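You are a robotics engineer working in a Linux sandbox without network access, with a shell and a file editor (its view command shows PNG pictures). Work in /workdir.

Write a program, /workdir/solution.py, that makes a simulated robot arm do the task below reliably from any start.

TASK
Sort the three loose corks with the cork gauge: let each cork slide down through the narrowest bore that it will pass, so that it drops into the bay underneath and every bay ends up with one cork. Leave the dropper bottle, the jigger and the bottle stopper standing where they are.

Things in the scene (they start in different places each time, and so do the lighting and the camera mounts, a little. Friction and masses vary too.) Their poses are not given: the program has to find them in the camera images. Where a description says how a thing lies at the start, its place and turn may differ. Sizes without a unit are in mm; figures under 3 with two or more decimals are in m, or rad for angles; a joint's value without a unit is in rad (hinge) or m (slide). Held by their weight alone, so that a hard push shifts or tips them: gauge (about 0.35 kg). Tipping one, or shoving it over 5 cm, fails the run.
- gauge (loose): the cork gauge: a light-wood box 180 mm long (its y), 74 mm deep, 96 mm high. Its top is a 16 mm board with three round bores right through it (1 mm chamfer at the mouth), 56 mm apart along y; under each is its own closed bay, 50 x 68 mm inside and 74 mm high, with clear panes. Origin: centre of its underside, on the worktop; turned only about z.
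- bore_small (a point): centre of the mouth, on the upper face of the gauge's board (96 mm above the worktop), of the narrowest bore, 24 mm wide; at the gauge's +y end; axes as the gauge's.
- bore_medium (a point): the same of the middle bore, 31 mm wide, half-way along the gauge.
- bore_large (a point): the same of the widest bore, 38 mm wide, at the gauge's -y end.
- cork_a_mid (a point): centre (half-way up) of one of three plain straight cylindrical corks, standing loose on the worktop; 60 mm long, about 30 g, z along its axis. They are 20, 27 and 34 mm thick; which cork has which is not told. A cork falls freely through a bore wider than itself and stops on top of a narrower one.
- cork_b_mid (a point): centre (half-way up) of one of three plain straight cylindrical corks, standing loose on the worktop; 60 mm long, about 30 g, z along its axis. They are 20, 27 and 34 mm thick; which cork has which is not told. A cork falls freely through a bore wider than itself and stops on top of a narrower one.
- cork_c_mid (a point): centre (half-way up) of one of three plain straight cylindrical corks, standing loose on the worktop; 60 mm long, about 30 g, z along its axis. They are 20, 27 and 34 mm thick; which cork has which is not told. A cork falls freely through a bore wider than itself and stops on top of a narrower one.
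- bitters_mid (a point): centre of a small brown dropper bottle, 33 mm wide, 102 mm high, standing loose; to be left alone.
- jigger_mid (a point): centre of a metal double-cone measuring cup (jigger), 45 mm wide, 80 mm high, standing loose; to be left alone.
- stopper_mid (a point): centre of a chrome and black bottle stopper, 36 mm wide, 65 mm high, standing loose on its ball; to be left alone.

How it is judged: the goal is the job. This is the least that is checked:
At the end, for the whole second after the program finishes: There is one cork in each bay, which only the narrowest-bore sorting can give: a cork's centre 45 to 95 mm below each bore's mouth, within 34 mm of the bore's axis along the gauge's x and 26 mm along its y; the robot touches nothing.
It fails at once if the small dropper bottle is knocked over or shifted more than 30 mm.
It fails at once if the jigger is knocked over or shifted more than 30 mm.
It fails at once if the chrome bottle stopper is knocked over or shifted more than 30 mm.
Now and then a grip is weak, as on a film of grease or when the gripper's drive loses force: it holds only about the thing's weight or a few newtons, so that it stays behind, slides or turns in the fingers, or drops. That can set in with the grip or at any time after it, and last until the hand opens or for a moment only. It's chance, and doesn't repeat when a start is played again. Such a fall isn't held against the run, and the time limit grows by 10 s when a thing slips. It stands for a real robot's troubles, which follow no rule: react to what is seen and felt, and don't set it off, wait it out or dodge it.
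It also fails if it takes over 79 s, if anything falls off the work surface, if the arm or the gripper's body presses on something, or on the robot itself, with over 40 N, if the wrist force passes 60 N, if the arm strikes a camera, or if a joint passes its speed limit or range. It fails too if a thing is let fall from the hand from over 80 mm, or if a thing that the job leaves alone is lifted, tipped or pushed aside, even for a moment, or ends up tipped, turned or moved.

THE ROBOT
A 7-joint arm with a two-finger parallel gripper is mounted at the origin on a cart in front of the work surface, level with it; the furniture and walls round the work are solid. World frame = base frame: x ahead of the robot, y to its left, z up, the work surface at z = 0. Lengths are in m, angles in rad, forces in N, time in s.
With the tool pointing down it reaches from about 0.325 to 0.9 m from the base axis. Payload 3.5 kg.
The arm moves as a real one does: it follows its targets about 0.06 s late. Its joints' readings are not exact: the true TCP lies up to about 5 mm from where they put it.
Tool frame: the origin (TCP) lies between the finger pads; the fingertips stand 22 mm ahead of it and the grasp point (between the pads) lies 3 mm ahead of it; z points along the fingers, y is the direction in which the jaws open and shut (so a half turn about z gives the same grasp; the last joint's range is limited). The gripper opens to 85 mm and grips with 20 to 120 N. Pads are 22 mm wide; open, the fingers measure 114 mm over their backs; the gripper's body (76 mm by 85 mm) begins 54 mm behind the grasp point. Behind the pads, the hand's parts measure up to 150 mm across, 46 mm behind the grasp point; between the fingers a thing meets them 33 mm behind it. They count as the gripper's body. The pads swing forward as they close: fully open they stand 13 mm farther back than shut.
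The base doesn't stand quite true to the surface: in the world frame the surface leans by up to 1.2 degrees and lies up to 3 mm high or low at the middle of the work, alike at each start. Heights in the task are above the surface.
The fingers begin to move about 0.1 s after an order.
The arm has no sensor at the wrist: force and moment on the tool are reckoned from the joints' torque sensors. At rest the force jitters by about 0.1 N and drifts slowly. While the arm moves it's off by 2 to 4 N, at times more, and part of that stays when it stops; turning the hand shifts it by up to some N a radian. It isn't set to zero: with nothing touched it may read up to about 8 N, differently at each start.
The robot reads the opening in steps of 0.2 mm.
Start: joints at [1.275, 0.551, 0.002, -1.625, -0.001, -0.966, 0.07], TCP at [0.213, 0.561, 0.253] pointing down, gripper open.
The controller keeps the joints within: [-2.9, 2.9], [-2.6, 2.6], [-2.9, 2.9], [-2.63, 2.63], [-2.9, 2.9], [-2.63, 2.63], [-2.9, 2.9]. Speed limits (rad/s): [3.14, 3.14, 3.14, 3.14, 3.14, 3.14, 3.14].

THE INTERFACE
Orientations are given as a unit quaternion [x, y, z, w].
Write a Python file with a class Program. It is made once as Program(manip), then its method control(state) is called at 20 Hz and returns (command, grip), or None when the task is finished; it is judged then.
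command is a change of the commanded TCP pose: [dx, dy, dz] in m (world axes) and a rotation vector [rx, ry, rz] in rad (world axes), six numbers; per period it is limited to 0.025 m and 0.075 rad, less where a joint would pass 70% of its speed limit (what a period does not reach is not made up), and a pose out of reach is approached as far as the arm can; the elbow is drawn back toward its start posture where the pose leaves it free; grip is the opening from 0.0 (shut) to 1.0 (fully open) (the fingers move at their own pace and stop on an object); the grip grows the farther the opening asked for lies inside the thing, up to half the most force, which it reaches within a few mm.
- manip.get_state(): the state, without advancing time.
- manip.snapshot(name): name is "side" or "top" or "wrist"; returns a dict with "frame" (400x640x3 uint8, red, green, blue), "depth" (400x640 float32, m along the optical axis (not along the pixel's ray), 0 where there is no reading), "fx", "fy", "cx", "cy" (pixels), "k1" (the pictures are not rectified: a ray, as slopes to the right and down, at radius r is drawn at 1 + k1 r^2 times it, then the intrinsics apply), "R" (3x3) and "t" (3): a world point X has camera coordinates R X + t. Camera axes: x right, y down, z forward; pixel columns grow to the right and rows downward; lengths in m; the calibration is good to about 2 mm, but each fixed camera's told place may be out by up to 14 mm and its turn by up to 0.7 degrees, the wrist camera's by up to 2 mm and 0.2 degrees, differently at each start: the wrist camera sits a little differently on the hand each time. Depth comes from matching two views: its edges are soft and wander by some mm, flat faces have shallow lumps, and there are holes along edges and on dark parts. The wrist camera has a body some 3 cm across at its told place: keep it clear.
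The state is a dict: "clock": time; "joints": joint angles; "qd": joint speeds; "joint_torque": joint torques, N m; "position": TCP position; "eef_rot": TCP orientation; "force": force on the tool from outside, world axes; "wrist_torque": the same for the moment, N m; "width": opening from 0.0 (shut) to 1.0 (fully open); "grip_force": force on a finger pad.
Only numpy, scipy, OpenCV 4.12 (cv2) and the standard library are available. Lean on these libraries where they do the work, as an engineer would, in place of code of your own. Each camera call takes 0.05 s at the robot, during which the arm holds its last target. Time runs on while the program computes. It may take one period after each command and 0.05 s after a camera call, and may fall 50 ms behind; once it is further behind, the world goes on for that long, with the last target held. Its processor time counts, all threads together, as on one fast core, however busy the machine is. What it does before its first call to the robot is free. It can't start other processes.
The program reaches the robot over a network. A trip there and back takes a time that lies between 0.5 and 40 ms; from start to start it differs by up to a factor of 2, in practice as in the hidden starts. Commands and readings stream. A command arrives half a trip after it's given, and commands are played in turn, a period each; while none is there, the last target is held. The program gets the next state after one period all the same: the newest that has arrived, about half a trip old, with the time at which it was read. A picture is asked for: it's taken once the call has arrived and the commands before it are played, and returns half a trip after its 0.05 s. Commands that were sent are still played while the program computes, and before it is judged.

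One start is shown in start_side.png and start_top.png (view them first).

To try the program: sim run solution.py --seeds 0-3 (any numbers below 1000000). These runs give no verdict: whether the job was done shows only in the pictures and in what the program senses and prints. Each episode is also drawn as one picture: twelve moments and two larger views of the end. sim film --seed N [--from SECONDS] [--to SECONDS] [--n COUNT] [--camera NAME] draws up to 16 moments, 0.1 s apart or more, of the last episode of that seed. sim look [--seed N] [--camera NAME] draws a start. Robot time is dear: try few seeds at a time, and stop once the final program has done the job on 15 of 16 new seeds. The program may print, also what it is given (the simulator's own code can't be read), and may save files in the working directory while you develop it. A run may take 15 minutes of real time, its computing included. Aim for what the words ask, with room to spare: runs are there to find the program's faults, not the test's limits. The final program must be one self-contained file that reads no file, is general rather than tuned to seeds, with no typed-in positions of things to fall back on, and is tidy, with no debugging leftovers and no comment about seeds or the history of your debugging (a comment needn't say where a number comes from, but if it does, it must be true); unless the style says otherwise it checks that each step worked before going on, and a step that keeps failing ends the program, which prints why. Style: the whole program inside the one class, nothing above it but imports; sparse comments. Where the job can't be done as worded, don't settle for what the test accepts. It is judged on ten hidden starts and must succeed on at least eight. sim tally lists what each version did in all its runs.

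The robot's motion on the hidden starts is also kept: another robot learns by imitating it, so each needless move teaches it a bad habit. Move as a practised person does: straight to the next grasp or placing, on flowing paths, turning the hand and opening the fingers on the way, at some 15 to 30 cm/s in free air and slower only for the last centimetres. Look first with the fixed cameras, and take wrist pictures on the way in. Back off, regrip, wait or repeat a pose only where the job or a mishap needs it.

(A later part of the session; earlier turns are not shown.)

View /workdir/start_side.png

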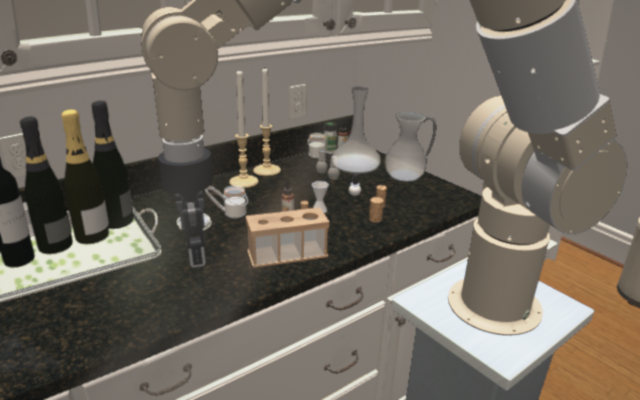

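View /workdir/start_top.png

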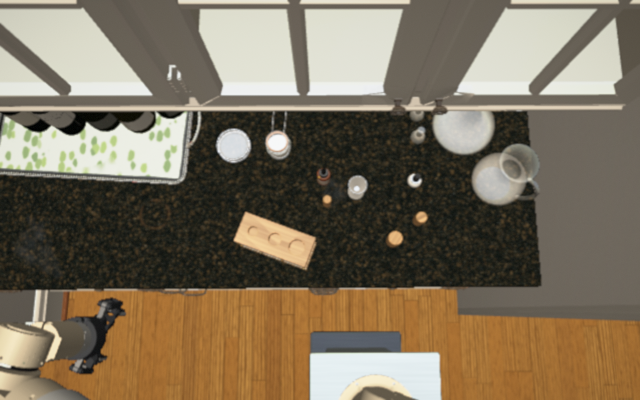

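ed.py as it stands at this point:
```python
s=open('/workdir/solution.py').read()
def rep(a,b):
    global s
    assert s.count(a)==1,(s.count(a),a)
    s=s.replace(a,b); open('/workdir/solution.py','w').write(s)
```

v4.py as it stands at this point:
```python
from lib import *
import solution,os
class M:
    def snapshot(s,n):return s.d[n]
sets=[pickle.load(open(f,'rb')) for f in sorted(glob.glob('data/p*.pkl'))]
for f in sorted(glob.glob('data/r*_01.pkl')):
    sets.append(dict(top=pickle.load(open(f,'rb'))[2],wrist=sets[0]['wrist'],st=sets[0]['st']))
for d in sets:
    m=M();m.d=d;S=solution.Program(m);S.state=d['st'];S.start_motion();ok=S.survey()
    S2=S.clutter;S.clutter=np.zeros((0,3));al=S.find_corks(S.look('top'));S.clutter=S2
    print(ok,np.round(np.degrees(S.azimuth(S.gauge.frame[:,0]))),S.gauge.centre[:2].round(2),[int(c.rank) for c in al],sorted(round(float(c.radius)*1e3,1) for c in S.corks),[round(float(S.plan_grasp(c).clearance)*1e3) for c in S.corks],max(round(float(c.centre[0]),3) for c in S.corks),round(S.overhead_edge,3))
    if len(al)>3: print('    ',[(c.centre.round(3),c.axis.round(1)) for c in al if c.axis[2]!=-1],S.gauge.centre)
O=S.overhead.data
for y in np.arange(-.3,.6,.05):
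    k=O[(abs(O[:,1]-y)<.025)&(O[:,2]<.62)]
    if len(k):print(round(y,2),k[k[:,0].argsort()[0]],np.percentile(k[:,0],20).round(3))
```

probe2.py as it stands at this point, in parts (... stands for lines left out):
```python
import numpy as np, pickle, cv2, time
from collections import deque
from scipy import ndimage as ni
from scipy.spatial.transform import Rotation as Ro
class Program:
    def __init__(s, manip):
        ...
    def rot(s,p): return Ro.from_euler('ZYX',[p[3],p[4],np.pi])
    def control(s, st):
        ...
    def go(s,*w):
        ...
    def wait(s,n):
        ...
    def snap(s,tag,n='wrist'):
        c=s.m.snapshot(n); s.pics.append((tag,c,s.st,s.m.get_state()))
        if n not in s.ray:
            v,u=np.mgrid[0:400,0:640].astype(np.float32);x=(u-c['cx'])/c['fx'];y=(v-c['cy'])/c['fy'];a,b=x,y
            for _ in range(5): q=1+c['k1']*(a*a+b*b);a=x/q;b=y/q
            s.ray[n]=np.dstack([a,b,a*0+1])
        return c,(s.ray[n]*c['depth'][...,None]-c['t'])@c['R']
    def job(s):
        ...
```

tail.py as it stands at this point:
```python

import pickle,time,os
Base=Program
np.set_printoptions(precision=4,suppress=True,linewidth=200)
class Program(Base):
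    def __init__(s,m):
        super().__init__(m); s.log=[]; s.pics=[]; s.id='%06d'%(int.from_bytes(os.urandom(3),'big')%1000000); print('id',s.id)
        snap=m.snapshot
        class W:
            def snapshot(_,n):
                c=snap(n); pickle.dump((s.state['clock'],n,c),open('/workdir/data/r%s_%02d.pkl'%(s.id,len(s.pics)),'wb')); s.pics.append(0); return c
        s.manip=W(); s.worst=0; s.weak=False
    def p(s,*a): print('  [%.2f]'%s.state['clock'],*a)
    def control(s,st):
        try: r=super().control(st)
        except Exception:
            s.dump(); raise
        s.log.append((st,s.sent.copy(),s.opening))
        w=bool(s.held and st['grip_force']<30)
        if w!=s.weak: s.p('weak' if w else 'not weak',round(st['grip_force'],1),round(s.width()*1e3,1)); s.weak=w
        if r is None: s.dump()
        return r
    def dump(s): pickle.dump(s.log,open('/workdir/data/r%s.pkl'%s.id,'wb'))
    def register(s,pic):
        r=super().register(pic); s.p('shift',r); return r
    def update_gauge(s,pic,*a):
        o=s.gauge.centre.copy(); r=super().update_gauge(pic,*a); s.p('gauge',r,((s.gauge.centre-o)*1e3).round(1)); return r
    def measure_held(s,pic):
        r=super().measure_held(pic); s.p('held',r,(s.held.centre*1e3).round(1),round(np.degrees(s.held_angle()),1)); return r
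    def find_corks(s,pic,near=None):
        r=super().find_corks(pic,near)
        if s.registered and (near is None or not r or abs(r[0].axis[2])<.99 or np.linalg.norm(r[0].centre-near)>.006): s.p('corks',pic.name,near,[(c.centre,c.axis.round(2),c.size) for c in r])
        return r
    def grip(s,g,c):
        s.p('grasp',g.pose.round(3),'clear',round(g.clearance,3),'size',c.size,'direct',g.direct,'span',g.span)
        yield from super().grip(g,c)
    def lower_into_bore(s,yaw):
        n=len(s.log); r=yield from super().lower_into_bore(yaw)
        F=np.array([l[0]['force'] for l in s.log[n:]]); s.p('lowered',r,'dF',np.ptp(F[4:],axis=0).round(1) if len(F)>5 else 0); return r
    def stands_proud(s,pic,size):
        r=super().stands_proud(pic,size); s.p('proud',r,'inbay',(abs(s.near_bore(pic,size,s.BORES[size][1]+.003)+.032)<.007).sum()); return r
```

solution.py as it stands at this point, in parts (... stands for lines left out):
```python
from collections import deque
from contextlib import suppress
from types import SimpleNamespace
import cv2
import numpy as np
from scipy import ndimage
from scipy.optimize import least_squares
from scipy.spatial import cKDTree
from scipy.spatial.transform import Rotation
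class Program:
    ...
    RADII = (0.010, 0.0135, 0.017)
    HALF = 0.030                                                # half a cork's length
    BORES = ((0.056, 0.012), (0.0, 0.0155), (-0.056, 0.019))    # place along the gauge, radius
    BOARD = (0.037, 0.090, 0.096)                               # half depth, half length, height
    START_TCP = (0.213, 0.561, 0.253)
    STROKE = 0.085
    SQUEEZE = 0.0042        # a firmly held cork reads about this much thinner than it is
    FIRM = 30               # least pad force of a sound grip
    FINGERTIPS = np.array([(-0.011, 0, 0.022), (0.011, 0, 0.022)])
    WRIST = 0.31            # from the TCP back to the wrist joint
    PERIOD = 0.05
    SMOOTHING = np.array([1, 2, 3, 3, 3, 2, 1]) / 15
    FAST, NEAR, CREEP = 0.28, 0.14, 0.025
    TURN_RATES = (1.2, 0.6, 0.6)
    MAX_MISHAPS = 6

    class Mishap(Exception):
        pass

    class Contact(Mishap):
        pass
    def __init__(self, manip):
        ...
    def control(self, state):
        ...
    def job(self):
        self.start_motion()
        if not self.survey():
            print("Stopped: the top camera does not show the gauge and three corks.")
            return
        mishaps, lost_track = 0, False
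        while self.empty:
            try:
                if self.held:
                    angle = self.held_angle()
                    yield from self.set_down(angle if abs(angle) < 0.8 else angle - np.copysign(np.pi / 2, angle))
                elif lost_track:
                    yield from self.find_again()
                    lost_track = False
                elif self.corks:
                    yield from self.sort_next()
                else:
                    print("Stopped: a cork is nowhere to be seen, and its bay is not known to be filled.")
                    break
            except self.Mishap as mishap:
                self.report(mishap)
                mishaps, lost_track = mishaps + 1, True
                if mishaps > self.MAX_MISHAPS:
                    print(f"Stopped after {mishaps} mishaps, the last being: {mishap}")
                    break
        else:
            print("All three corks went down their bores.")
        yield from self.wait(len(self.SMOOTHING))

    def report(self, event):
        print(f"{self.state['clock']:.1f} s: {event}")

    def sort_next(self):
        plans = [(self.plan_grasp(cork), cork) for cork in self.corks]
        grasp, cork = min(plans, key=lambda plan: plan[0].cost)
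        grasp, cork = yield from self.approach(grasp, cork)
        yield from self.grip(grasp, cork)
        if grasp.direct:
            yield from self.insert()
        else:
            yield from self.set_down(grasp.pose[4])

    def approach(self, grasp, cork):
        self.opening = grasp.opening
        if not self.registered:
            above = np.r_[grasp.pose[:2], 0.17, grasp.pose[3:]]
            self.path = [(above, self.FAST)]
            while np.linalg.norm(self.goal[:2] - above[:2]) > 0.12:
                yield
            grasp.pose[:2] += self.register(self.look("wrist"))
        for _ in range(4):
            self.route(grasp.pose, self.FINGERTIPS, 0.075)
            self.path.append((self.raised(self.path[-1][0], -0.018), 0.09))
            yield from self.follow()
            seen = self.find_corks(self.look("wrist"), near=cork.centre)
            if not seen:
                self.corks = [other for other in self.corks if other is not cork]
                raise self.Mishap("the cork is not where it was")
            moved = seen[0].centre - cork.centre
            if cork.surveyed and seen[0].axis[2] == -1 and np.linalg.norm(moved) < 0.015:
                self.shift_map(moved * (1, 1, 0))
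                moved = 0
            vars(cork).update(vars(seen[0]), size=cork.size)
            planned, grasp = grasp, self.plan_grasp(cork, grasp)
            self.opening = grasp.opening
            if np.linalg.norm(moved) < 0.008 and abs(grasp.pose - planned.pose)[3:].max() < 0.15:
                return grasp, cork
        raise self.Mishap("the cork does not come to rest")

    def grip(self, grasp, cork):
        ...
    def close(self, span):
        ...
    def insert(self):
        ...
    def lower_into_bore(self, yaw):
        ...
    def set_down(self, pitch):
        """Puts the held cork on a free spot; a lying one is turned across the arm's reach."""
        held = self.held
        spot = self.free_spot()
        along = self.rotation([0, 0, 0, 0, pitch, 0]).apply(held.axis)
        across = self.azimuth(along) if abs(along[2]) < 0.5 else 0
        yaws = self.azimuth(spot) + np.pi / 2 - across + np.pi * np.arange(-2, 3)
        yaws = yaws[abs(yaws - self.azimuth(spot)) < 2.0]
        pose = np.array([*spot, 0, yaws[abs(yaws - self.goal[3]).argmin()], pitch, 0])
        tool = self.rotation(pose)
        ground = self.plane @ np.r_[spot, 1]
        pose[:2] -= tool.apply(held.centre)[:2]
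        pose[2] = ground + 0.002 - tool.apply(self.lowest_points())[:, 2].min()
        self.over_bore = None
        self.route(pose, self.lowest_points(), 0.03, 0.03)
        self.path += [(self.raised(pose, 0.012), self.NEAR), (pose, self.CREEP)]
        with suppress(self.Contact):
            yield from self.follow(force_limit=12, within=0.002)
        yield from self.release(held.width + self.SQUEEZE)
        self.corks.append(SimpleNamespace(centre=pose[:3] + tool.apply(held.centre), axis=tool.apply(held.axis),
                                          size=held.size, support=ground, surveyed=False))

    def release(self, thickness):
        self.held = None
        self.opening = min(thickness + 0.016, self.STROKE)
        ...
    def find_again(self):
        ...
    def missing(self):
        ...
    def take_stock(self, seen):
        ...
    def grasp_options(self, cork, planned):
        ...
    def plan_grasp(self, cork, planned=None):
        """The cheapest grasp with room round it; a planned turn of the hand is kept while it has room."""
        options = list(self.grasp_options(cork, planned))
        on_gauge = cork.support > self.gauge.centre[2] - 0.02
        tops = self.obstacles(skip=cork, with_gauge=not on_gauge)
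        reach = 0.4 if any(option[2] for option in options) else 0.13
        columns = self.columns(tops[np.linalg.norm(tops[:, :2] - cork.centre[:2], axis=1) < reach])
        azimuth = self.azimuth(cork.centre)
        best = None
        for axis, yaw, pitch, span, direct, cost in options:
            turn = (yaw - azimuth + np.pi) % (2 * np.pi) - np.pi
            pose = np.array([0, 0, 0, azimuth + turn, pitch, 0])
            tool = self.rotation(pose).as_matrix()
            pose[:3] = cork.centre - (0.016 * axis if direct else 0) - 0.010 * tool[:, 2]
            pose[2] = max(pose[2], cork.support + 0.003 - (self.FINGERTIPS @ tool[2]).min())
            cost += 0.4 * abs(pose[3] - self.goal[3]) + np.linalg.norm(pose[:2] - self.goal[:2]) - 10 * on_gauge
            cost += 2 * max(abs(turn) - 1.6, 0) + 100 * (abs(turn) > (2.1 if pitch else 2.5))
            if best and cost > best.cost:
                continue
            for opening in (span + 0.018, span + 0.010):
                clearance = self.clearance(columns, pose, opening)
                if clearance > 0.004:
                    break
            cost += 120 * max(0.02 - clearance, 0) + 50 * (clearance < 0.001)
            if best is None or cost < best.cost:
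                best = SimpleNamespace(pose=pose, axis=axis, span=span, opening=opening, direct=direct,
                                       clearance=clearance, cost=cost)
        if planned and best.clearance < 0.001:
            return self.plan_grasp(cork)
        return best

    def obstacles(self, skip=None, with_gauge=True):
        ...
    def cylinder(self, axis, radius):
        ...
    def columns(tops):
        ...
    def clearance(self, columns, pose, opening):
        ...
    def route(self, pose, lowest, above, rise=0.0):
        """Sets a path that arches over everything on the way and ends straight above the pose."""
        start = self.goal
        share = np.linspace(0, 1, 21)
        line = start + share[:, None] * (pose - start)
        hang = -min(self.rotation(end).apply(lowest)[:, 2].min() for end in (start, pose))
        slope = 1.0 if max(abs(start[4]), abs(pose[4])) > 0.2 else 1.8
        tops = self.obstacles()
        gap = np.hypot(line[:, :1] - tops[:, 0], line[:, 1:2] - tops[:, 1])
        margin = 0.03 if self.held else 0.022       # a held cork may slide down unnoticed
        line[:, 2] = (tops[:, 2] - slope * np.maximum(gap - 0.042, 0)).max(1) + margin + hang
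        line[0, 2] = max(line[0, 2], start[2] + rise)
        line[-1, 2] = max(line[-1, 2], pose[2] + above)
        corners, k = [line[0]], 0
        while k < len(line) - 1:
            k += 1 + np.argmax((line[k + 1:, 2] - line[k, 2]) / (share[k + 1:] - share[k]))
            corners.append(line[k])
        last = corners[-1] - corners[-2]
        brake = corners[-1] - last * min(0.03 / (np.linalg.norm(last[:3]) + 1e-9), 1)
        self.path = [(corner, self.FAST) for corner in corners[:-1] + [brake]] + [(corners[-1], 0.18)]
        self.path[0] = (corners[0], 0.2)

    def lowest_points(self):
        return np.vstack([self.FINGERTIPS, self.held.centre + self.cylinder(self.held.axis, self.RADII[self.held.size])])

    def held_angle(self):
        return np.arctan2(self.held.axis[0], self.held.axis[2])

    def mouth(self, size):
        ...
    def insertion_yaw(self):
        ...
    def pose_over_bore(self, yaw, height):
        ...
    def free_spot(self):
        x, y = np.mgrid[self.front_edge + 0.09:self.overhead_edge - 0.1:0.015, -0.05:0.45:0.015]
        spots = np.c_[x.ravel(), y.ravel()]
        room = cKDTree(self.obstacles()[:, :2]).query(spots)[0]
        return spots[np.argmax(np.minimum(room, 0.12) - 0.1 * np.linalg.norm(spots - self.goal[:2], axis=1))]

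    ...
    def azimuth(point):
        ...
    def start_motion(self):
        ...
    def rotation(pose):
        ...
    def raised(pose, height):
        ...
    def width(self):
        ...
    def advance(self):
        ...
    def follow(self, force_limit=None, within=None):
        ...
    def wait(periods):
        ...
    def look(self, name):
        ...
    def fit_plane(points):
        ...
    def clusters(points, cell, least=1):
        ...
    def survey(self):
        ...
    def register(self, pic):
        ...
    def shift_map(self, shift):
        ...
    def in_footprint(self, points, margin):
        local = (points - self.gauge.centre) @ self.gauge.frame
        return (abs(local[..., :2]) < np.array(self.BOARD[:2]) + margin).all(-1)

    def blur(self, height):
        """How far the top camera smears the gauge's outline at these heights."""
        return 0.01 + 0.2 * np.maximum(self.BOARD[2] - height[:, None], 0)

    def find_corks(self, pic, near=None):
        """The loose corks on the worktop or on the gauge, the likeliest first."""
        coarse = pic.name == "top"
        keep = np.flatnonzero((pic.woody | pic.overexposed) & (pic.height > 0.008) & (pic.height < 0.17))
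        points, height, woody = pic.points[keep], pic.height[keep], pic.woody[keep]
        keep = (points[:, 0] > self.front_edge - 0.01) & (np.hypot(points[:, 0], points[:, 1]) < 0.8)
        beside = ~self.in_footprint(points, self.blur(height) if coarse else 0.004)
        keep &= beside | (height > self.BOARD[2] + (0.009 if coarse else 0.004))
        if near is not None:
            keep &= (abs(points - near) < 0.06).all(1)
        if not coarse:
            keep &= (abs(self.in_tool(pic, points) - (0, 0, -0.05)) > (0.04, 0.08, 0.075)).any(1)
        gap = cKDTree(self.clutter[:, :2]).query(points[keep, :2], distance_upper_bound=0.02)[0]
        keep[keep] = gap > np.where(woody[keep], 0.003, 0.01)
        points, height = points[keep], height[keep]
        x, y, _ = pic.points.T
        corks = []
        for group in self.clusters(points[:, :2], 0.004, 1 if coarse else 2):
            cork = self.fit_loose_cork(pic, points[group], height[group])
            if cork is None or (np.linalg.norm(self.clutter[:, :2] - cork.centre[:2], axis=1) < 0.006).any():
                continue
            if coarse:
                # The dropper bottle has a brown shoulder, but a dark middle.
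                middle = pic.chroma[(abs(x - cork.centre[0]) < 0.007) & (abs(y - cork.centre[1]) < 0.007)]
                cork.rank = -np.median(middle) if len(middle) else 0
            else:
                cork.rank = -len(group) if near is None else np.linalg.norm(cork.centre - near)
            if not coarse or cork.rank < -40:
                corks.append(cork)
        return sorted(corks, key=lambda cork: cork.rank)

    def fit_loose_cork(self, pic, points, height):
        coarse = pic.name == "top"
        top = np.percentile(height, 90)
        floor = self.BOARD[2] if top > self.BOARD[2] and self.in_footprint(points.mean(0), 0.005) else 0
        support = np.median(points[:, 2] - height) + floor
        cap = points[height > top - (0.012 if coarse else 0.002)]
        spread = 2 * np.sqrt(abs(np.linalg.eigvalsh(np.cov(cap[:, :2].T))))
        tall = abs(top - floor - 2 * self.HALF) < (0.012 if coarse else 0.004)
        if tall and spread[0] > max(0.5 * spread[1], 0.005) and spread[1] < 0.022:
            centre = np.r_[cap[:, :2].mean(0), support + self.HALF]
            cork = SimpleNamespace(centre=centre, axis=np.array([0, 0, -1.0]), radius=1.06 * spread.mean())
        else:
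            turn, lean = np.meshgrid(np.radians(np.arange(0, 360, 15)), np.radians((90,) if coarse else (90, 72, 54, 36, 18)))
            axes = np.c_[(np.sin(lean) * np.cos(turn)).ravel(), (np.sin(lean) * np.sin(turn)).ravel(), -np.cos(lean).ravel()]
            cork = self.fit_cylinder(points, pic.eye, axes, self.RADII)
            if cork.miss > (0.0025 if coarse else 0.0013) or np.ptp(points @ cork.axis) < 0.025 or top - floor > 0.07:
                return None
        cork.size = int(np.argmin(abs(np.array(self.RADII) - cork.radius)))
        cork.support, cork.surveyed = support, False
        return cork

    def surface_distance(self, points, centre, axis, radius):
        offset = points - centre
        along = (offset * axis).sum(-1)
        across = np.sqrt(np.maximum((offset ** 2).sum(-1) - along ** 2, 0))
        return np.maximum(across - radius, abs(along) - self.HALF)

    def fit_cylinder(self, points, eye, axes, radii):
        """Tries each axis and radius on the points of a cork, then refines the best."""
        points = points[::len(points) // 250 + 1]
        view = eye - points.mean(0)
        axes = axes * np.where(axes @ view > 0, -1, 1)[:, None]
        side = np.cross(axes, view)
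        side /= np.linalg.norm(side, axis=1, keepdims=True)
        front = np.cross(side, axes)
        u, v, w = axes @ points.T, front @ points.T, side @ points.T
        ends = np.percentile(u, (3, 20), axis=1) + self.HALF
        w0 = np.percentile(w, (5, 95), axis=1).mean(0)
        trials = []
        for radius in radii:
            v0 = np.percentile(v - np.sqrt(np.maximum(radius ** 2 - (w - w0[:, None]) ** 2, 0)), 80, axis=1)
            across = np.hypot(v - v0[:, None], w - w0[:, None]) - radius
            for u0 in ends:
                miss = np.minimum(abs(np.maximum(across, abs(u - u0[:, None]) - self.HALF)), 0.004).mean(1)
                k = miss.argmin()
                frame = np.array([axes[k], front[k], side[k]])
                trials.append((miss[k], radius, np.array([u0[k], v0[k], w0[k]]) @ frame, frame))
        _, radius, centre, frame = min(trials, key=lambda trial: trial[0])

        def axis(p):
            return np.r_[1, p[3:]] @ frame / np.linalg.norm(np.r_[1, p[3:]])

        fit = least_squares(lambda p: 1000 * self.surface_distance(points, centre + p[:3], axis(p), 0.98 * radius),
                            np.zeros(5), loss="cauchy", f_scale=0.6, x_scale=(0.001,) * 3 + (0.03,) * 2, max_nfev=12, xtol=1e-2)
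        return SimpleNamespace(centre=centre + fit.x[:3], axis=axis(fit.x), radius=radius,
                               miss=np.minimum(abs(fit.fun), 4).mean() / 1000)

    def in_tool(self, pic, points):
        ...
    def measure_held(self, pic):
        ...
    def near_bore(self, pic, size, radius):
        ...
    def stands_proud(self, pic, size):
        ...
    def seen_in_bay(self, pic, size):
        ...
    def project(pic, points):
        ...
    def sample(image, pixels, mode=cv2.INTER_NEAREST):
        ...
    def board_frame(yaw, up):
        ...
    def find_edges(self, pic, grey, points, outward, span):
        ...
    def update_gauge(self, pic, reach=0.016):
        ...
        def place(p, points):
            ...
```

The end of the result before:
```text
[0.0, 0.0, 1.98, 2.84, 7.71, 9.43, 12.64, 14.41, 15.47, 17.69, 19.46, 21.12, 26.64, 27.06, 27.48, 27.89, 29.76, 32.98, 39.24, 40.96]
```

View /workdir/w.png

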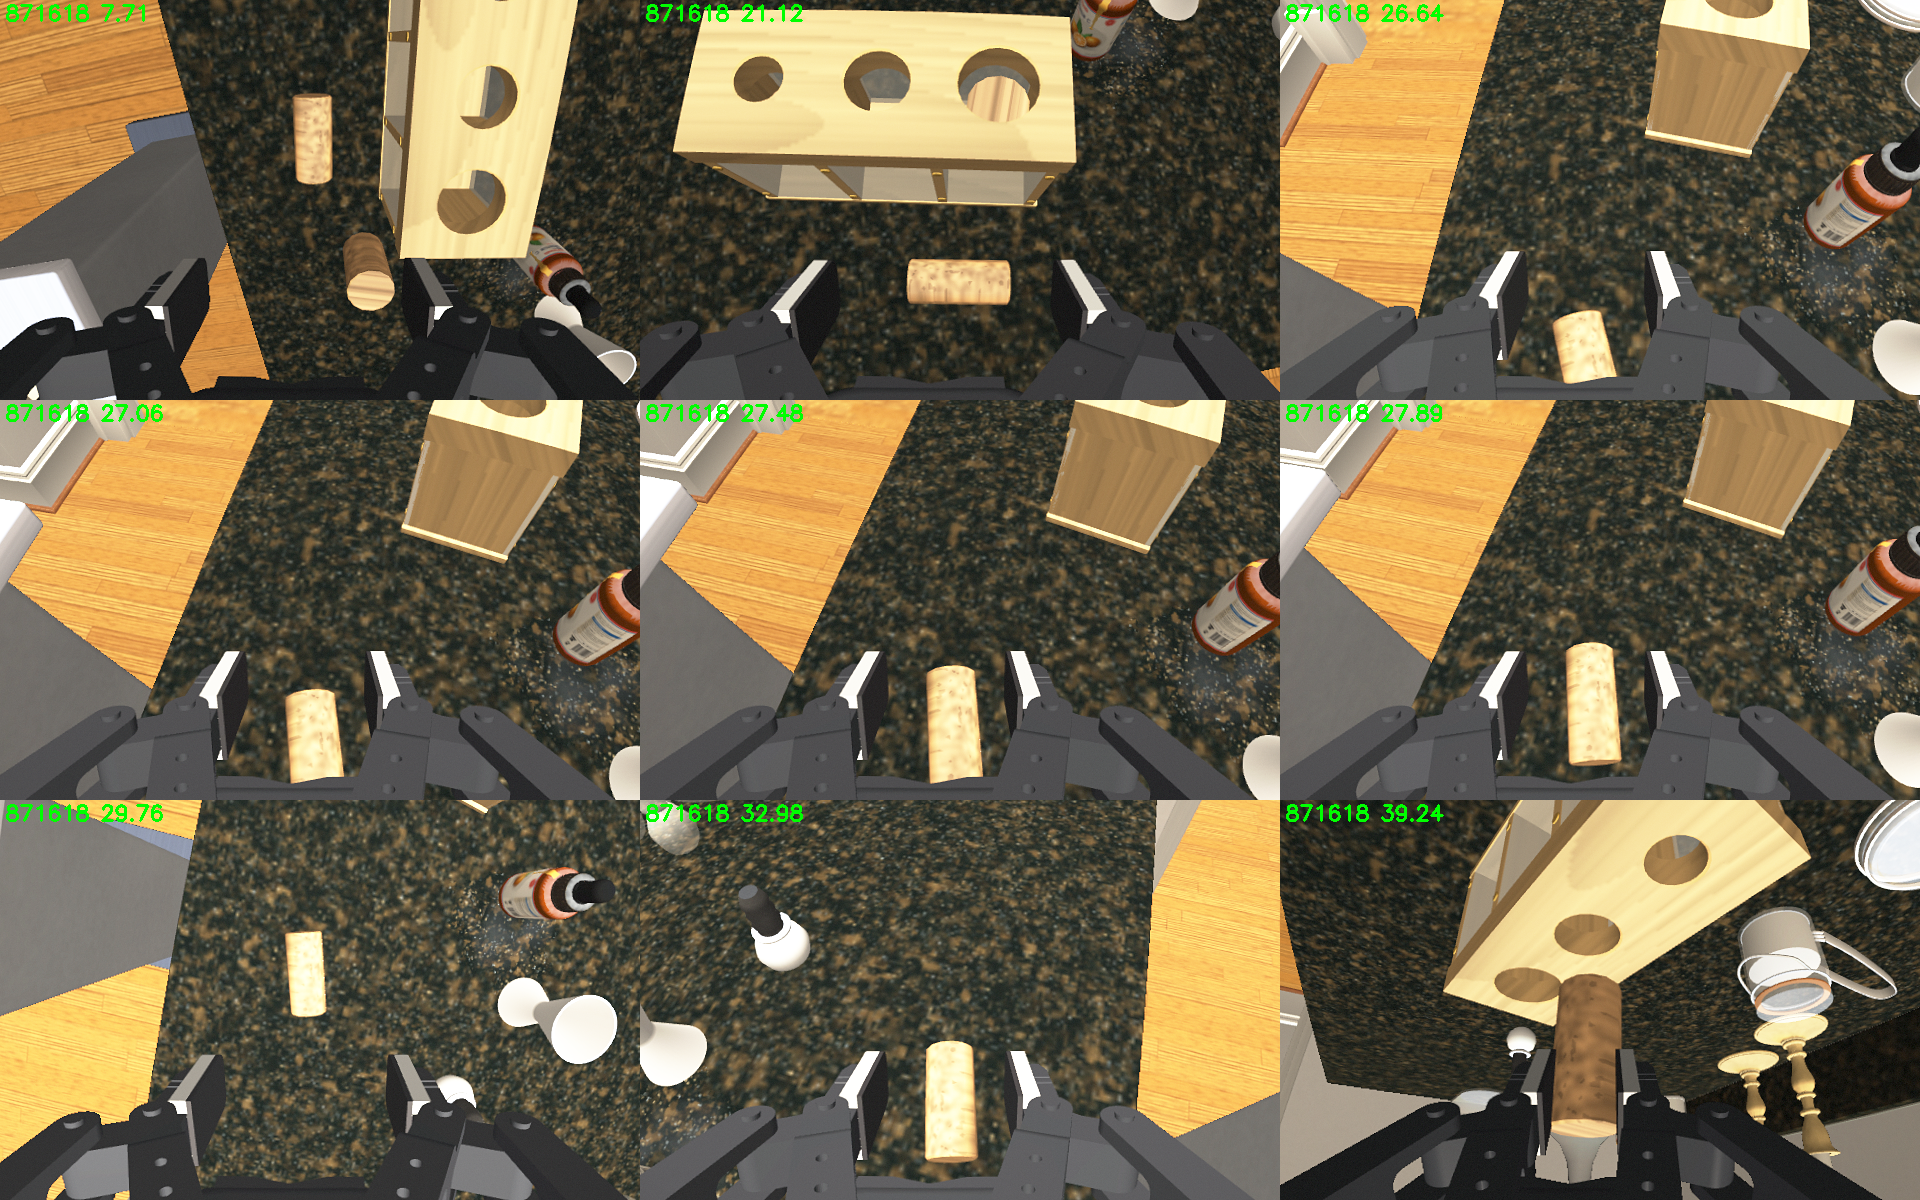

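```bash
cd /workdir; python3 - <<'E'
from ed import rep
import ed
rep("""                                          size=held.size, support=ground, surveyed=False))
""","""                                          size=held.size, support=ground, surveyed=False))
        self.path = [(self.raised(self.goal, 0.07), 0.2)]
        yield from self.follow()
        yield from self.wait(2)
""")
s=ed.s
a=s.index("        hang = -min(");b=s.index("    def lowest_points")
rep(s[a:b],'''        wrist = line[:, 0] + self.WRIST * np.sin(line[:, 4]) * np.cos(line[:, 3])
        allowed = np.maximum(wrist[0] + share * (wrist[-1] - wrist[0]), self.overhead_edge - self.WRIST_ROOM)
        line[:, 0] -= np.maximum(wrist - allowed, 0)

        hang = -min(self.rotation(end).apply(lowest)[:, 2].min() for end in (start, pose))
        slope = 1.0 if max(abs(start[4]), abs(pose[4])) > 0.2 else 1.8
        margin = 0.03 if self.held else 0.022       # a held cork may slide down unnoticed
        tops = self.obstacles()
        gap = np.hypot(line[:, :1] - tops[:, 0], line[:, 1:2] - tops[:, 1])
        least = (tops[:, 2] - slope * np.maximum(gap - 0.042, 0)).max(1) + margin + hang
        least[0] = max(least[0], start[2] + rise)
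        least[-1] = max(least[-1], pose[2] + above)
        hull = [0]
        while (k := hull[-1]) < len(line) - 1:
            hull.append(k + 1 + np.argmax((least[k + 1:] - least[k]) / (share[k + 1:] - share[k])))
        line[:, 2] = np.interp(share, share[hull], least[hull])
        speeds = np.minimum(0.16 + 2.5 * np.linalg.norm(line[:, :3] - line[-1, :3], axis=1), self.FAST)
        speeds[0] = 0.2
        self.path = list(zip(line, speeds))

''')
rep("""    PERIOD = 0.05
""","""    WRIST_ROOM = 0.13       # kept between the wrist of a leaning hand and the wall cupboards
    PERIOD = 0.05
""")
rep("""            if best and cost > best.cost:
""","""            if pitch:
                # Leaning to the right swings the elbow a long way out, towards the side wall.
                wrist = pose[:3] - self.WRIST * tool[:, 2]
                cost += 100 * (self.azimuth(wrist) < min(-0.15, azimuth - 0.15))
                cost += 100 * (wrist[0] > self.overhead_edge - self.WRIST_ROOM)
            if best and cost > best.cost:
""")
rep("""self.overhead_edge - 0.1:0.015, -0.05:0.45:0.015]
        spots = np.c_[x.ravel(), y.ravel()]
""","""self.overhead_edge - self.WRIST_ROOM:0.015, -0.1:0.5:0.015]
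        spots = np.c_[x.ravel(), y.ravel()][np.hypot(x, y).ravel() > 0.43]
""")
rep("np.minimum(room, 0.12) - 0.1 *","np.minimum(room, 0.14) - 0.1 *")
rep("near=cork.centre)","cork)")
rep("def find_corks(self, pic, near=None):","def find_corks(self, pic, sought=None):")
rep("""        if near is not None:
            keep &= (abs(points - near) < 0.06).all(1)
""","""        if sought:
            keep &= (abs(points - sought.centre) < 0.07).all(1)
""")
rep("-len(group) if near is None else np.linalg.norm(cork.centre - near)","np.linalg.norm(cork.centre - sought.centre) if sought else -len(group)")
rep("""        gap = cKDTree(self.clutter[:, :2]).query(points[keep, :2], distance_upper_bound=0.02)[0]
        keep[keep] = gap > np.where(woody[keep], 0.003, 0.01)
        points, height = points[keep], height[keep]
""","""        gap = np.zeros(len(points))
        gap[keep] = cKDTree(self.clutter[:, :2]).query(points[keep, :2], distance_upper_bound=0.02)[0]
        keep = gap > np.where(woody, 0.003, 0.01)
        points, height, gap = points[keep], height[keep], gap[keep]
        radii = [self.RADII[sought.size]] if sought else self.RADII
""")
rep("""            cork = self.fit_loose_cork(pic, points[group], height[group])
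            if cork is None or (np.linalg.norm(self.clutter[:, :2] - cork.centre[:2], axis=1) < 0.006).any():
                continue
""","""            cork = np.median(gap[group]) > 0.009 and self.fit_loose_cork(pic, points[group], height[group], radii)
            if not cork:
                continue
""")
rep("def fit_loose_cork(self, pic, points, height):","def fit_loose_cork(self, pic, points, height, radii):")
rep("axes, self.RADII)","axes, radii)")
rep("""        for _ in range(4):
            self.route(grasp""","""        for _ in range(5):
            self.route(grasp""")
s=ed.s
a=s.index("        mishaps, lost_track = 0, False");b=s.index("    def report")
rep(s[a:b],'''        setbacks, lost_track = 0, False
        while self.empty:
            try:
                if self.held:
                    angle = self.held_angle()
                    yield from self.set_down(angle if abs(angle) < 0.8 else angle - np.copysign(np.pi / 2, angle))
                elif setbacks > self.MAX_SETBACKS:
                    print(f"Stopped after {setbacks} setbacks, with {len(self.empty)} corks unsorted.")
                    break
                elif lost_track:
                    yield from self.find_again()
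                    lost_track = False
                elif self.corks:
                    setbacks += not (yield from self.sort_next())
                else:
                    print("Stopped: a cork is nowhere to be seen, and its bay is not known to be filled.")
                    break
            except self.Mishap as mishap:
                self.report(mishap)
                setbacks, lost_track = setbacks + 1, True
                if setbacks > self.MAX_SETBACKS + 1:
                    print("Stopped: the cork cannot be set down.")
                    break
        else:
            print("All three corks went down their bores.")
        yield from self.wait(len(self.SMOOTHING))

''')
rep("MAX_MISHAPS = 6","MAX_SETBACKS = 7")
rep("""        else:
            yield from self.set_down(grasp.pose[4])
""","""        else:
            self.report("the cork cannot be taken by one end where it lies, moving it")
            yield from self.set_down(grasp.pose[4])
        return grasp.direct
""")
s=open('/workdir/tail.py').read()
s=s.replace("r=super().find_corks(pic,near)","r=super().find_corks(pic,near); near=near.centre if near else None")
open('/workdir/tail.py','w').write(s)
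E
python3 v4.py | cut -c1-100 | grep -vc ^True
(cat solution.py tail.py inj2.py; echo "MODES=['topple']") > dev.py; sim run dev.py --seeds 22-29 > o.txt; grep -v 'proud False\|gauge True\|lowered True\|drawn\|shift\|printed' o.txt
```

```text
18
seed 22: ran (47.28 s)
  peaks (forces smoothed over 0.04 s; joint_speed as a share of its limit): {'wrist_N': 5.93, 'joint_speed': 0.42}
    id 795292
      [2.48] grasp [0.518 0.102 0.056 0.161 0.    0.   ] clear 0.021 size 1 direct True span 0.027
      [4.94] held True [-1.8 -1.  26.8] 0.2
      [8.28] grasp [ 0.458 -0.052  0.055  0.161  0.     0.   ] clear 0.024 size 2 direct True span 0.034
      [9.34] INJECT topple -1 [ 0.4016  0.2954  0.105   1.4973 -0.5     0.    ]
      [9.84] weak 14.1 31.7
      [12.09] not weak 9.9 32.2
    12.4 s: injected
      [13.69] corks wrist None [(array([0.3987, 0.2738, 0.0187]), array([-0.06, -1.  , -0.01]), 2)]
      [15.55] grasp [ 0.515 -0.1    0.055  1.236  0.     0.   ] clear 0.029 size 0 direct True span 0.02
      [18.76] held True [-1.  -0.9 31.4] 0.7
      [22.18] corks wrist [0.3987 0.2738 0.0187] [(array([0.3978, 0.2765, 0.0179]), array([0.06, 1.  , 0.01]), 2)]
      [22.18] grasp [ 0.393  0.277  0.029 -0.06  -0.5    0.   ] clear 0.033 size 2 direct False span 0.06
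    23.4 s: the cork cannot be taken by one end where it lies, moving it
      [28.25] corks wrist [0.429  0.065  0.0187] [(array([0.4311, 0.0642, 0.0163]), array([-0.15,  0.99,  0.  ]), 2)]
      [28.25] grasp [ 0.431  0.064  0.026 -1.417  0.     0.   ] clear 0.063 size 2 direct False span 0.034
    29.3 s: the cork cannot be taken by one end where it lies, moving it
      [31.22] corks wrist [0.429 0.065 0.018] [(array([0.4304, 0.0655, 0.0164]), array([-0.15,  0.99,  0.  ]), 2)]
      [31.22] grasp [ 0.43   0.065  0.026 -1.423  0.     0.   ] clear 0.064 size 2 direct False span 0.034
    32.3 s: the cork cannot be taken by one end where it lies, moving it
      [34.18] corks wrist [0.429  0.065  0.0181] [(array([0.4302, 0.0653, 0.0163]), array([-0.15,  0.99,  0.01]), 2)]
      [34.18] grasp [ 0.43   0.065  0.026 -1.417  0.     0.   ] clear 0.064 size 2 direct False span 0.034
    35.2 s: the cork cannot be taken by one end where it lies, moving it
      [37.14] corks wrist [0.429  0.065  0.0183] [(array([0.4303, 0.0651, 0.0165]), array([-0.15,  0.99,  0.  ]), 2)]
      [37.14] grasp [ 0.43   0.065  0.026 -1.422  0.     0.   ] clear 0.064 size 2 direct False span 0.034
    38.2 s: the cork cannot be taken by one end where it lies, moving it
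      [40.05] corks wrist [0.429 0.065 0.018] [(array([0.4301, 0.0654, 0.0165]), array([-0.15,  0.99,  0.01]), 2)]
      [40.05] grasp [ 0.43   0.065  0.026 -1.424  0.     0.   ] clear 0.064 size 2 direct False span 0.034
    41.1 s: the cork cannot be taken by one end where it lies, moving it
      [42.96] corks wrist [0.429  0.065  0.0181] [(array([0.43  , 0.0651, 0.0165]), array([-0.15,  0.99,  0.  ]), 2)]
      [42.96] grasp [ 0.43   0.065  0.026 -1.424  0.     0.   ] clear 0.064 size 2 direct False span 0.034
    44.0 s: the cork cannot be taken by one end where it lies, moving it
    Stopped after 8 setbacks, with 1 corks unsorted.
seed 23: ran (31.63 s)
  peaks (forces smoothed over 0.04 s; joint_speed as a share of its limit): {'wrist_N': 6.49, 'joint_speed': 0.42}
    id 812787
      [2.12] gauge False [0. 0. 0.]
      [2.89] grasp [ 0.438 -0.066  0.058  1.208  0.     0.   ] clear 0.03 size 2 direct True span 0.034
      [5.61] held True [-1.  -1.1 27. ] 0.2
      [8.18] grasp [0.507 0.094 0.058 1.731 0.    0.   ] clear 0.022 size 1 direct True span 0.027
      [9.25] INJECT topple 1 [ 0.56    0.2659  0.105   1.1444 -0.5     0.    ]
    11.9 s: injected
      [13.30] corks wrist None [(array([0.5521, 0.2525, 0.0199]), array([-0.44, -0.9 , -0.01]), 0), (array([0.6758, 0.3329, 0.005 ]), array([ 0.92, -0.4 ,  0.  ]), 1)]
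      [14.67] grasp [ 0.473 -0.018  0.057  0.359  0.     0.   ] clear 0.022 size 0 direct True span 0.02
      [17.52] held True [-1.2 -1.  26.3] 0.0
      [20.16] corks wrist [0.5521 0.2525 0.0199] [(array([0.5513, 0.254 , 0.0159]), array([-0.43, -0.9 , -0.01]), 1)]
      [20.16] grasp [0.551 0.254 0.028 1.125 0.    0.   ] clear -0.021 size 1 direct False span 0.027
    20.2 s: there is no room for the fingers round the cork
      [21.12] corks wrist None [(array([0.5515, 0.2535, 0.0163]), array([-0.44, -0.9 , -0.  ]), 1)]
      [21.77] corks wrist [0.5513 0.254  0.0159] [(array([0.5513, 0.2539, 0.0157]), array([-0.43, -0.9 , -0.  ]), 1)]
      [21.77] grasp [0.551 0.254 0.028 1.122 0.    0.   ] clear -0.021 size 1 direct False span 0.027
    21.8 s: there is no room for the fingers round the cork
      [22.74] corks wrist None [(array([0.552 , 0.2531, 0.0199]), array([-0.44, -0.9 , -0.02]), 0)]
      [23.41] corks wrist [0.5513 0.2539 0.0157] [(array([0.5512, 0.2539, 0.0158]), array([-0.43, -0.9 , -0.  ]), 1)]
      [23.41] grasp [0.551 0.254 0.028 1.124 0.    0.   ] clear -0.022 size 1 direct False span 0.027
    23.4 s: there is no room for the fingers round the cork
      [24.37] corks wrist None [(array([0.5506, 0.2543, 0.0125]), array([-0.44, -0.9 , -0.01]), 2)]
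      [25.02] corks wrist [0.5512 0.2539 0.0158] [(array([0.5512, 0.2539, 0.0157]), array([-0.44, -0.9 , -0.01]), 1)]
      [25.02] grasp [0.551 0.254 0.028 1.12  0.    0.   ] clear -0.022 size 1 direct False span 0.027
    25.0 s: there is no room for the fingers round the cork
      [25.99] corks wrist None [(array([0.5519, 0.2532, 0.02  ]), array([-0.44, -0.9 , -0.01]), 0)]
      [26.66] corks wrist [0.5512 0.2539 0.0157] [(array([0.5512, 0.2538, 0.0156]), array([-0.44, -0.9 , -0.01]), 1)]
      [26.66] grasp [0.551 0.254 0.028 1.117 0.    0.   ] clear -0.022 size 1 direct False span 0.027
    26.7 s: there is no room for the fingers round the cork
      [27.62] corks wrist None [(array([0.5513, 0.2534, 0.0161]), array([-0.44, -0.9 , -0.02]), 1)]
      [28.28] corks wrist [0.5512 0.2538 0.0156] [(array([0.5513, 0.2537, 0.0157]), array([-0.44, -0.9 , -0.01]), 1)]
      [28.28] grasp [0.551 0.254 0.028 1.118 0.    0.   ] clear -0.022 size 1 direct False span 0.027
    28.3 s: there is no room for the fingers round the cork
      [29.25] corks wrist None [(array([0.5517, 0.2528, 0.0198]), array([-0.45, -0.89, -0.01]), 0)]
      [29.92] corks wrist [0.5513 0.2537 0.0157] [(array([0.5512, 0.2538, 0.0157]), array([-0.43, -0.9 , -0.01]), 1)]
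      [29.92] grasp [0.551 0.254 0.028 1.125 0.    0.   ] clear -0.022 size 1 direct False span 0.027
    29.9 s: there is no room for the fingers round the cork
    Stopped after 8 setbacks, with 1 corks unsorted.
seed 24: ran (36.41 s)
  peaks (forces smoothed over 0.04 s; joint_speed as a share of its limit): {'wrist_N': 11.56, 'joint_speed': 0.48}
    id 406289
      [2.79] grasp [ 0.45  -0.022  0.055  1.208  0.     0.   ] clear 0.034 size 1 direct True span 0.027
      [5.41] held True [-1.2 -3.  26.9] 0.7
      [9.04] grasp [ 0.442 -0.151  0.055  1.208  0.     0.   ] clear 0.131 size 0 direct True span 0.02
      [10.11] INJECT topple -1 [ 0.4121  0.2913  0.105   1.4004 -0.5     0.    ]
    13.7 s: injected
      [14.96] corks wrist None [(array([0.4022, 0.2784, 0.0114]), array([-0.25, -0.97, -0.02]), 0)]
      [15.93] grasp [0.424 0.142 0.056 1.4   0.    0.   ] clear 0.014 size 2 direct True span 0.034
      [18.14] held True [-1.2 -2.9 26.4] 0.7
      [21.82] corks wrist [0.4022 0.2784 0.0114] [(array([0.4059, 0.2813, 0.0112]), array([0.25, 0.97, 0.01]), 0)]
      [21.82] grasp [ 0.401  0.282  0.029 -0.252 -0.5    0.   ] clear 0.031 size 0 direct False span 0.06
    23.1 s: the cork cannot be taken by one end where it lies, moving it
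      [27.74] corks wrist [0.407  0.485  0.0169] [(array([0.4077, 0.4846, 0.012 ]), array([ 0.78, -0.63, -0.01]), 0)]
      [27.74] grasp [ 0.39   0.499  0.029 -0.676 -0.78   0.   ] clear 0.126 size 0 direct True span 0.02
      [32.96] held True [ 5.1 -2.3 28.7] 44.7
    All three corks went down their bores.
seed 25: ran (35.18 s, 0.05 s of it while the program computed)
  peaks (forces smoothed over 0.04 s; joint_speed as a share of its limit): {'wrist_N': 6.03, 'joint_speed': 0.32}
    id 557815
      [2.53] corks wrist [0.4206 0.0502 0.0298] [(array([0.4296, 0.0585, 0.0305]), array([ 0.,  0., -1.]), 0)]
      [2.53] grasp [0.43  0.058 0.057 1.208 0.    0.   ] clear 0.038 size 0 direct True span 0.02
      [3.65] INJECT topple 1 [ 0.56    0.2099  0.105   1.3107 -0.5     0.    ]
    6.3 s: injected
      [7.70] corks wrist None [(array([0.5383, 0.1915, 0.0058]), array([-0.43, -0.9 ,  0.04]), 2)]
      [9.01] grasp [ 0.445 -0.054  0.056  1.311  0.     0.   ] clear 0.043 size 2 direct True span 0.034
      [11.43] held True [-1.2 -2.8 26.4] 0.5
      [14.55] grasp [ 0.429 -0.127  0.055  1.311  0.     0.   ] clear 0.133 size 1 direct True span 0.027
      [15.81] weak 14.0 24.5
      [17.31] held True [-1.1 -2.5 26. ] 0.7
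      [18.52] not weak 8.0 25.3
      [19.48] corks wrist [0.5383 0.1915 0.0058] [(array([0.5438, 0.1899, 0.0098]), array([-0.39, -0.92, -0.  ]), 0)]
      [19.48] grasp [0.544 0.19  0.026 1.171 0.    0.   ] clear -0.021 size 0 direct False span 0.02
    19.5 s: there is no room for the fingers round the cork
      [20.40] corks wrist None []
      [21.01] corks wrist [0.5438 0.1899 0.0098] [(array([0.5438, 0.1895, 0.0098]), array([-0.38, -0.92, -0.  ]), 0)]
      [21.01] grasp [0.544 0.189 0.026 1.179 0.    0.   ] clear -0.021 size 0 direct False span 0.02
    21.0 s: there is no room for the fingers round the cork
      [21.98] corks wrist None []
      [22.58] corks wrist [0.5438 0.1895 0.0098] [(array([0.5439, 0.1897, 0.0098]), array([-0.4 , -0.92, -0.  ]), 0)]
      [22.58] grasp [0.544 0.19  0.026 1.157 0.    0.   ] clear -0.021 size 0 direct False span 0.02
    22.6 s: there is no room for the fingers round the cork
      [23.55] corks wrist None []
      [24.16] corks wrist [0.5439 0.1897 0.0098] [(array([0.5437, 0.1897, 0.01  ]), array([-0.4 , -0.92, -0.01]), 0)]
      [24.16] grasp [0.544 0.19  0.026 1.162 0.    0.   ] clear -0.021 size 0 direct False span 0.02
    24.2 s: there is no room for the fingers round the cork
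      [25.12] corks wrist None []
      [25.73] corks wrist [0.5437 0.1897 0.01  ] [(array([0.544 , 0.1896, 0.0099]), array([-0.4 , -0.92, -0.02]), 0)]
      [25.73] grasp [0.544 0.19  0.026 1.162 0.    0.   ] clear -0.021 size 0 direct False span 0.02
    25.7 s: there is no room for the fingers round the cork
      [26.70] corks wrist None [(array([0.5435, 0.1899, 0.0103]), array([-0.41, -0.91, -0.01]), 0)]
      [27.31] corks wrist [0.544  0.1896 0.0099] []
    27.3 s: the cork is not where it was
      [28.27] corks wrist None []
      [30.23] corks top None []
      [32.20] corks wrist None [(array([0.5456, 0.1928, 0.0062]), array([-0.38, -0.92, -0.01]), 1)]
      [33.46] corks wrist [0.5456 0.1928 0.0062] [(array([0.5439, 0.1898, 0.0101]), array([-0.38, -0.92, -0.02]), 0)]
      [33.46] grasp [0.544 0.19  0.026 1.179 0.    0.   ] clear -0.021 size 0 direct False span 0.02
    33.5 s: there is no room for the fingers round the cork
    Stopped after 8 setbacks, with 1 corks unsorted.
seed 26: ran (36.43 s)
  peaks (forces smoothed over 0.04 s; joint_speed as a share of its limit): {'wrist_N': 6.31, 'joint_speed': 0.48}
    id 913156
      [1.67] gauge False [0. 0. 0.]
      [2.53] corks wrist [0.4343 0.0399 0.0302] [(array([0.4354, 0.0468, 0.0306]), array([ 0.,  0., -1.]), 1), (array([ 0.4903, -0.0414,  0.0296]), array([ 0.01,  0.  , -1.  ]), 1)]
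      [2.53] grasp [0.435 0.047 0.057 1.208 0.    0.   ] clear 0.044 size 1 direct True span 0.027
      [3.65] INJECT topple -1 [0.3696 0.312  0.105  1.5387 0.5    0.    ]
    6.5 s: injected
      [7.75] corks wrist None [(array([0.369 , 0.3295, 0.0164]), array([-0.03, -1.  , -0.01]), 1)]
      [9.42] grasp [ 0.491 -0.038  0.056  1.539  0.     0.   ] clear 0.027 size 0 direct True span 0.02
      [12.38] held True [-0.6 -1.4 26.1] 0.9
      [16.01] grasp [ 0.506 -0.099  0.055  1.277  0.     0.   ] clear 0.031 size 2 direct True span 0.034
      [18.62] held True [-0.9 -1.9 26.5] 0.3
      [22.00] corks wrist [0.369  0.3295 0.0164] [(array([0.3674, 0.333 , 0.0149]), array([0.  , 1.  , 0.02]), 1)]
      [22.00] grasp [ 0.363  0.333  0.029 -0.005 -0.5    0.   ] clear 0.03 size 1 direct False span 0.06
    23.3 s: the cork cannot be taken by one end where it lies, moving it
      [27.76] corks wrist [0.4109 0.485  0.0209] [(array([0.4106, 0.4874, 0.0138]), array([ 0.77, -0.64, -0.01]), 1)]
      [27.76] grasp [ 0.393  0.502  0.027 -0.698 -0.779  0.   ] clear 0.117 size 1 direct True span 0.027
      [33.02] held True [ 7.  -1.4 26.7] 44.3
    All three corks went down their bores.
seed 27: ran (42.33 s)
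  peaks (forces smoothed over 0.04 s; joint_speed as a share of its limit): {'wrist_N': 34.94, 'joint_speed': 0.62}
    id 569920
      [2.48] grasp [0.487 0.082 0.056 1.208 0.    0.   ] clear 0.022 size 2 direct True span 0.034
      [4.68] held True [-1.4 -0.2 27.1] 0.6
      [7.62] grasp [ 0.472 -0.009  0.055  0.161  0.     0.   ] clear 0.02 size 0 direct True span 0.02
      [10.13] weak 6.2 17.9
      [10.43] held True [-1.4 -0.3 30.1] 1.1
      [11.65] not weak 3.6 18.5
      [13.67] grasp [ 0.529 -0.033  0.055 -0.101  0.     0.   ] clear 0.024 size 1 direct True span 0.027
      [14.72] INJECT topple 0 [ 0.3721  0.1186  0.105   1.2793 -0.5     0.    ]
    17.8 s: injected
      [19.12] corks wrist None [(array([0.3687, 0.0974, 0.0142]), array([-0.27, -0.96, -0.01]), 1)]
      [19.83] corks wrist [0.3687 0.0974 0.0142] [(array([0.3679, 0.0979, 0.0137]), array([-0.26, -0.96, -0.  ]), 1)]
      [19.83] grasp [0.368 0.098 0.026 1.303 0.    0.   ] clear 0.026 size 1 direct False span 0.027
    20.9 s: the cork cannot be taken by one end where it lies, moving it
      [23.59] corks wrist [0.4406 0.005  0.0145] [(array([0.4407, 0.005 , 0.0126]), array([ 0.02, -1.  , -0.01]), 1)]
      [23.59] grasp [0.441 0.005 0.025 1.588 0.    0.   ] clear 0.057 size 1 direct False span 0.027
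    24.6 s: the cork cannot be taken by one end where it lies, moving it
      [26.50] corks wrist [0.4406 0.005  0.0148] [(array([0.4406, 0.0043, 0.0125]), array([ 0.01, -1.  , -0.01]), 1)]
      [26.50] grasp [0.441 0.004 0.025 1.582 0.    0.   ] clear 0.057 size 1 direct False span 0.027
    27.6 s: the cork cannot be taken by one end where it lies, moving it
      [29.42] corks wrist [0.4406 0.005  0.0147] [(array([0.4407, 0.0051, 0.0124]), array([ 0.01, -1.  , -0.  ]), 1)]
      [29.42] grasp [0.441 0.005 0.025 1.583 0.    0.   ] clear 0.057 size 1 direct False span 0.027
    30.5 s: the cork cannot be taken by one end where it lies, moving it
      [32.33] corks wrist [0.4406 0.005  0.0146] [(array([0.4407, 0.0049, 0.0125]), array([ 0.  , -1.  , -0.01]), 1)]
      [32.33] grasp [0.441 0.005 0.025 1.575 0.    0.   ] clear 0.057 size 1 direct False span 0.027
    33.4 s: the cork cannot be taken by one end where it lies, moving it
      [33.55] weak 20.3 24.1
      [33.70] not weak 62.7 22.2
      [35.00] corks wrist [0.4406 0.005  0.0147] [(array([0.4399, 0.0055, 0.0125]), array([ 0.02, -1.  , -0.  ]), 1)]
      [35.00] grasp [0.44  0.006 0.025 1.589 0.    0.   ] clear 0.056 size 1 direct False span 0.027
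    36.1 s: the cork cannot be taken by one end where it lies, moving it
      [37.97] corks wrist [0.4406 0.005  0.0145] [(array([0.4408, 0.005 , 0.0124]), array([ 0.01, -1.  , -0.01]), 1)]
      [37.97] grasp [0.441 0.005 0.025 1.577 0.    0.   ] clear 0.057 size 1 direct False span 0.027
    39.0 s: the cork cannot be taken by one end where it lies, moving it
    Stopped after 8 setbacks, with 1 corks unsorted.
seed 28: ran (24.85 s)
  peaks (forces smoothed over 0.04 s; joint_speed as a share of its limit): {'wrist_N': 6.26, 'joint_speed': 0.22}
    id 916303
      [2.39] grasp [0.455 0.104 0.056 1.208 0.    0.   ] clear 0.04 size 0 direct True span 0.02
      [5.11] held True [-1.3 -2.1 26.6] 1.0
      [8.68] grasp [0.479 0.017 0.055 1.208 0.    0.   ] clear 0.062 size 1 direct True span 0.027
      [11.50] held True [-1.3 -2.3 26.6] 0.7
      [15.43] grasp [ 0.504 -0.146  0.054  1.208  0.     0.   ] clear 0.038 size 2 direct True span 0.034
      [16.49] INJECT topple 0 [0.4786 0.2389 0.105  1.0919 0.5    0.    ]
      [16.69] weak 10.5 31.9
    16.9 s: the cork slipped out of the fingers
      [16.89] not weak 0.0 24.4
      [17.64] gauge False [0. 0. 0.]
      [17.64] corks wrist None [(array([ 0.5018, -0.1437,  0.028 ]), array([ 0.,  0., -1.]), 2)]
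      [18.20] grasp [ 0.502 -0.143  0.054  1.208  0.     0.   ] clear 0.037 size 2 direct True span 0.034
      [21.42] held True [-1.4 -2.2 26.5] 0.3
    All three corks went down their bores.
seed 29: stopped at 31.03 s: the arm or the gripper's body pressed on something with over 40 N (arm wrist1 on wall_cabinet_c25) (31.03 s, 0.05 s of it while the program computed)
  peaks (forces smoothed over 0.04 s; joint_speed as a share of its limit): {'wrist_N': 6.28, 'joint_speed': 0.57}
    id 746473
      [1.42] gauge False [0. 0. 0.]
      [2.28] grasp [0.406 0.136 0.058 1.208 0.    0.   ] clear 0.172 size 1 direct True span 0.027
      [3.55] weak 7.9 25.0
      [3.65] not weak 58.6 23.1
      [4.70] held True [-1.7 -1.3 34.6] 0.1
      [8.12] grasp [0.481 0.002 0.056 1.208 0.    0.   ] clear 0.027 size 0 direct True span 0.02
      [11.24] held True [-1.2 -1.2 26.2] 0.9
      [14.97] grasp [ 0.439 -0.053  0.056  1.208  0.     0.   ] clear 0.059 size 2 direct True span 0.034
      [16.04] INJECT topple 0 [ 0.4866  0.2069  0.105   1.2506 -0.5     0.    ]
    18.5 s: injected
      [19.74] corks wrist None [(array([0.4769, 0.1885, 0.0181]), array([-0.31, -0.95, -0.01]), 2)]
      [20.41] corks wrist [0.4769 0.1885 0.0181] [(array([0.4764, 0.1885, 0.018 ]), array([-0.32, -0.95, -0.01]), 2)]
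      [20.41] grasp [0.476 0.188 0.028 1.249 0.    0.   ] clear 0.0 size 2 direct False span 0.034
    21.4 s: the cork cannot be taken by one end where it lies, moving it
      [27.07] corks wrist [0.433  0.065  0.0184] [(array([0.4317, 0.067 , 0.0166]), array([ 0.16, -0.99, -0.  ]), 2)]
      [27.07] grasp [ 0.428  0.09   0.026 -1.414 -0.783  0.   ] clear 0.03 size 2 direct True span 0.034
8 run
```

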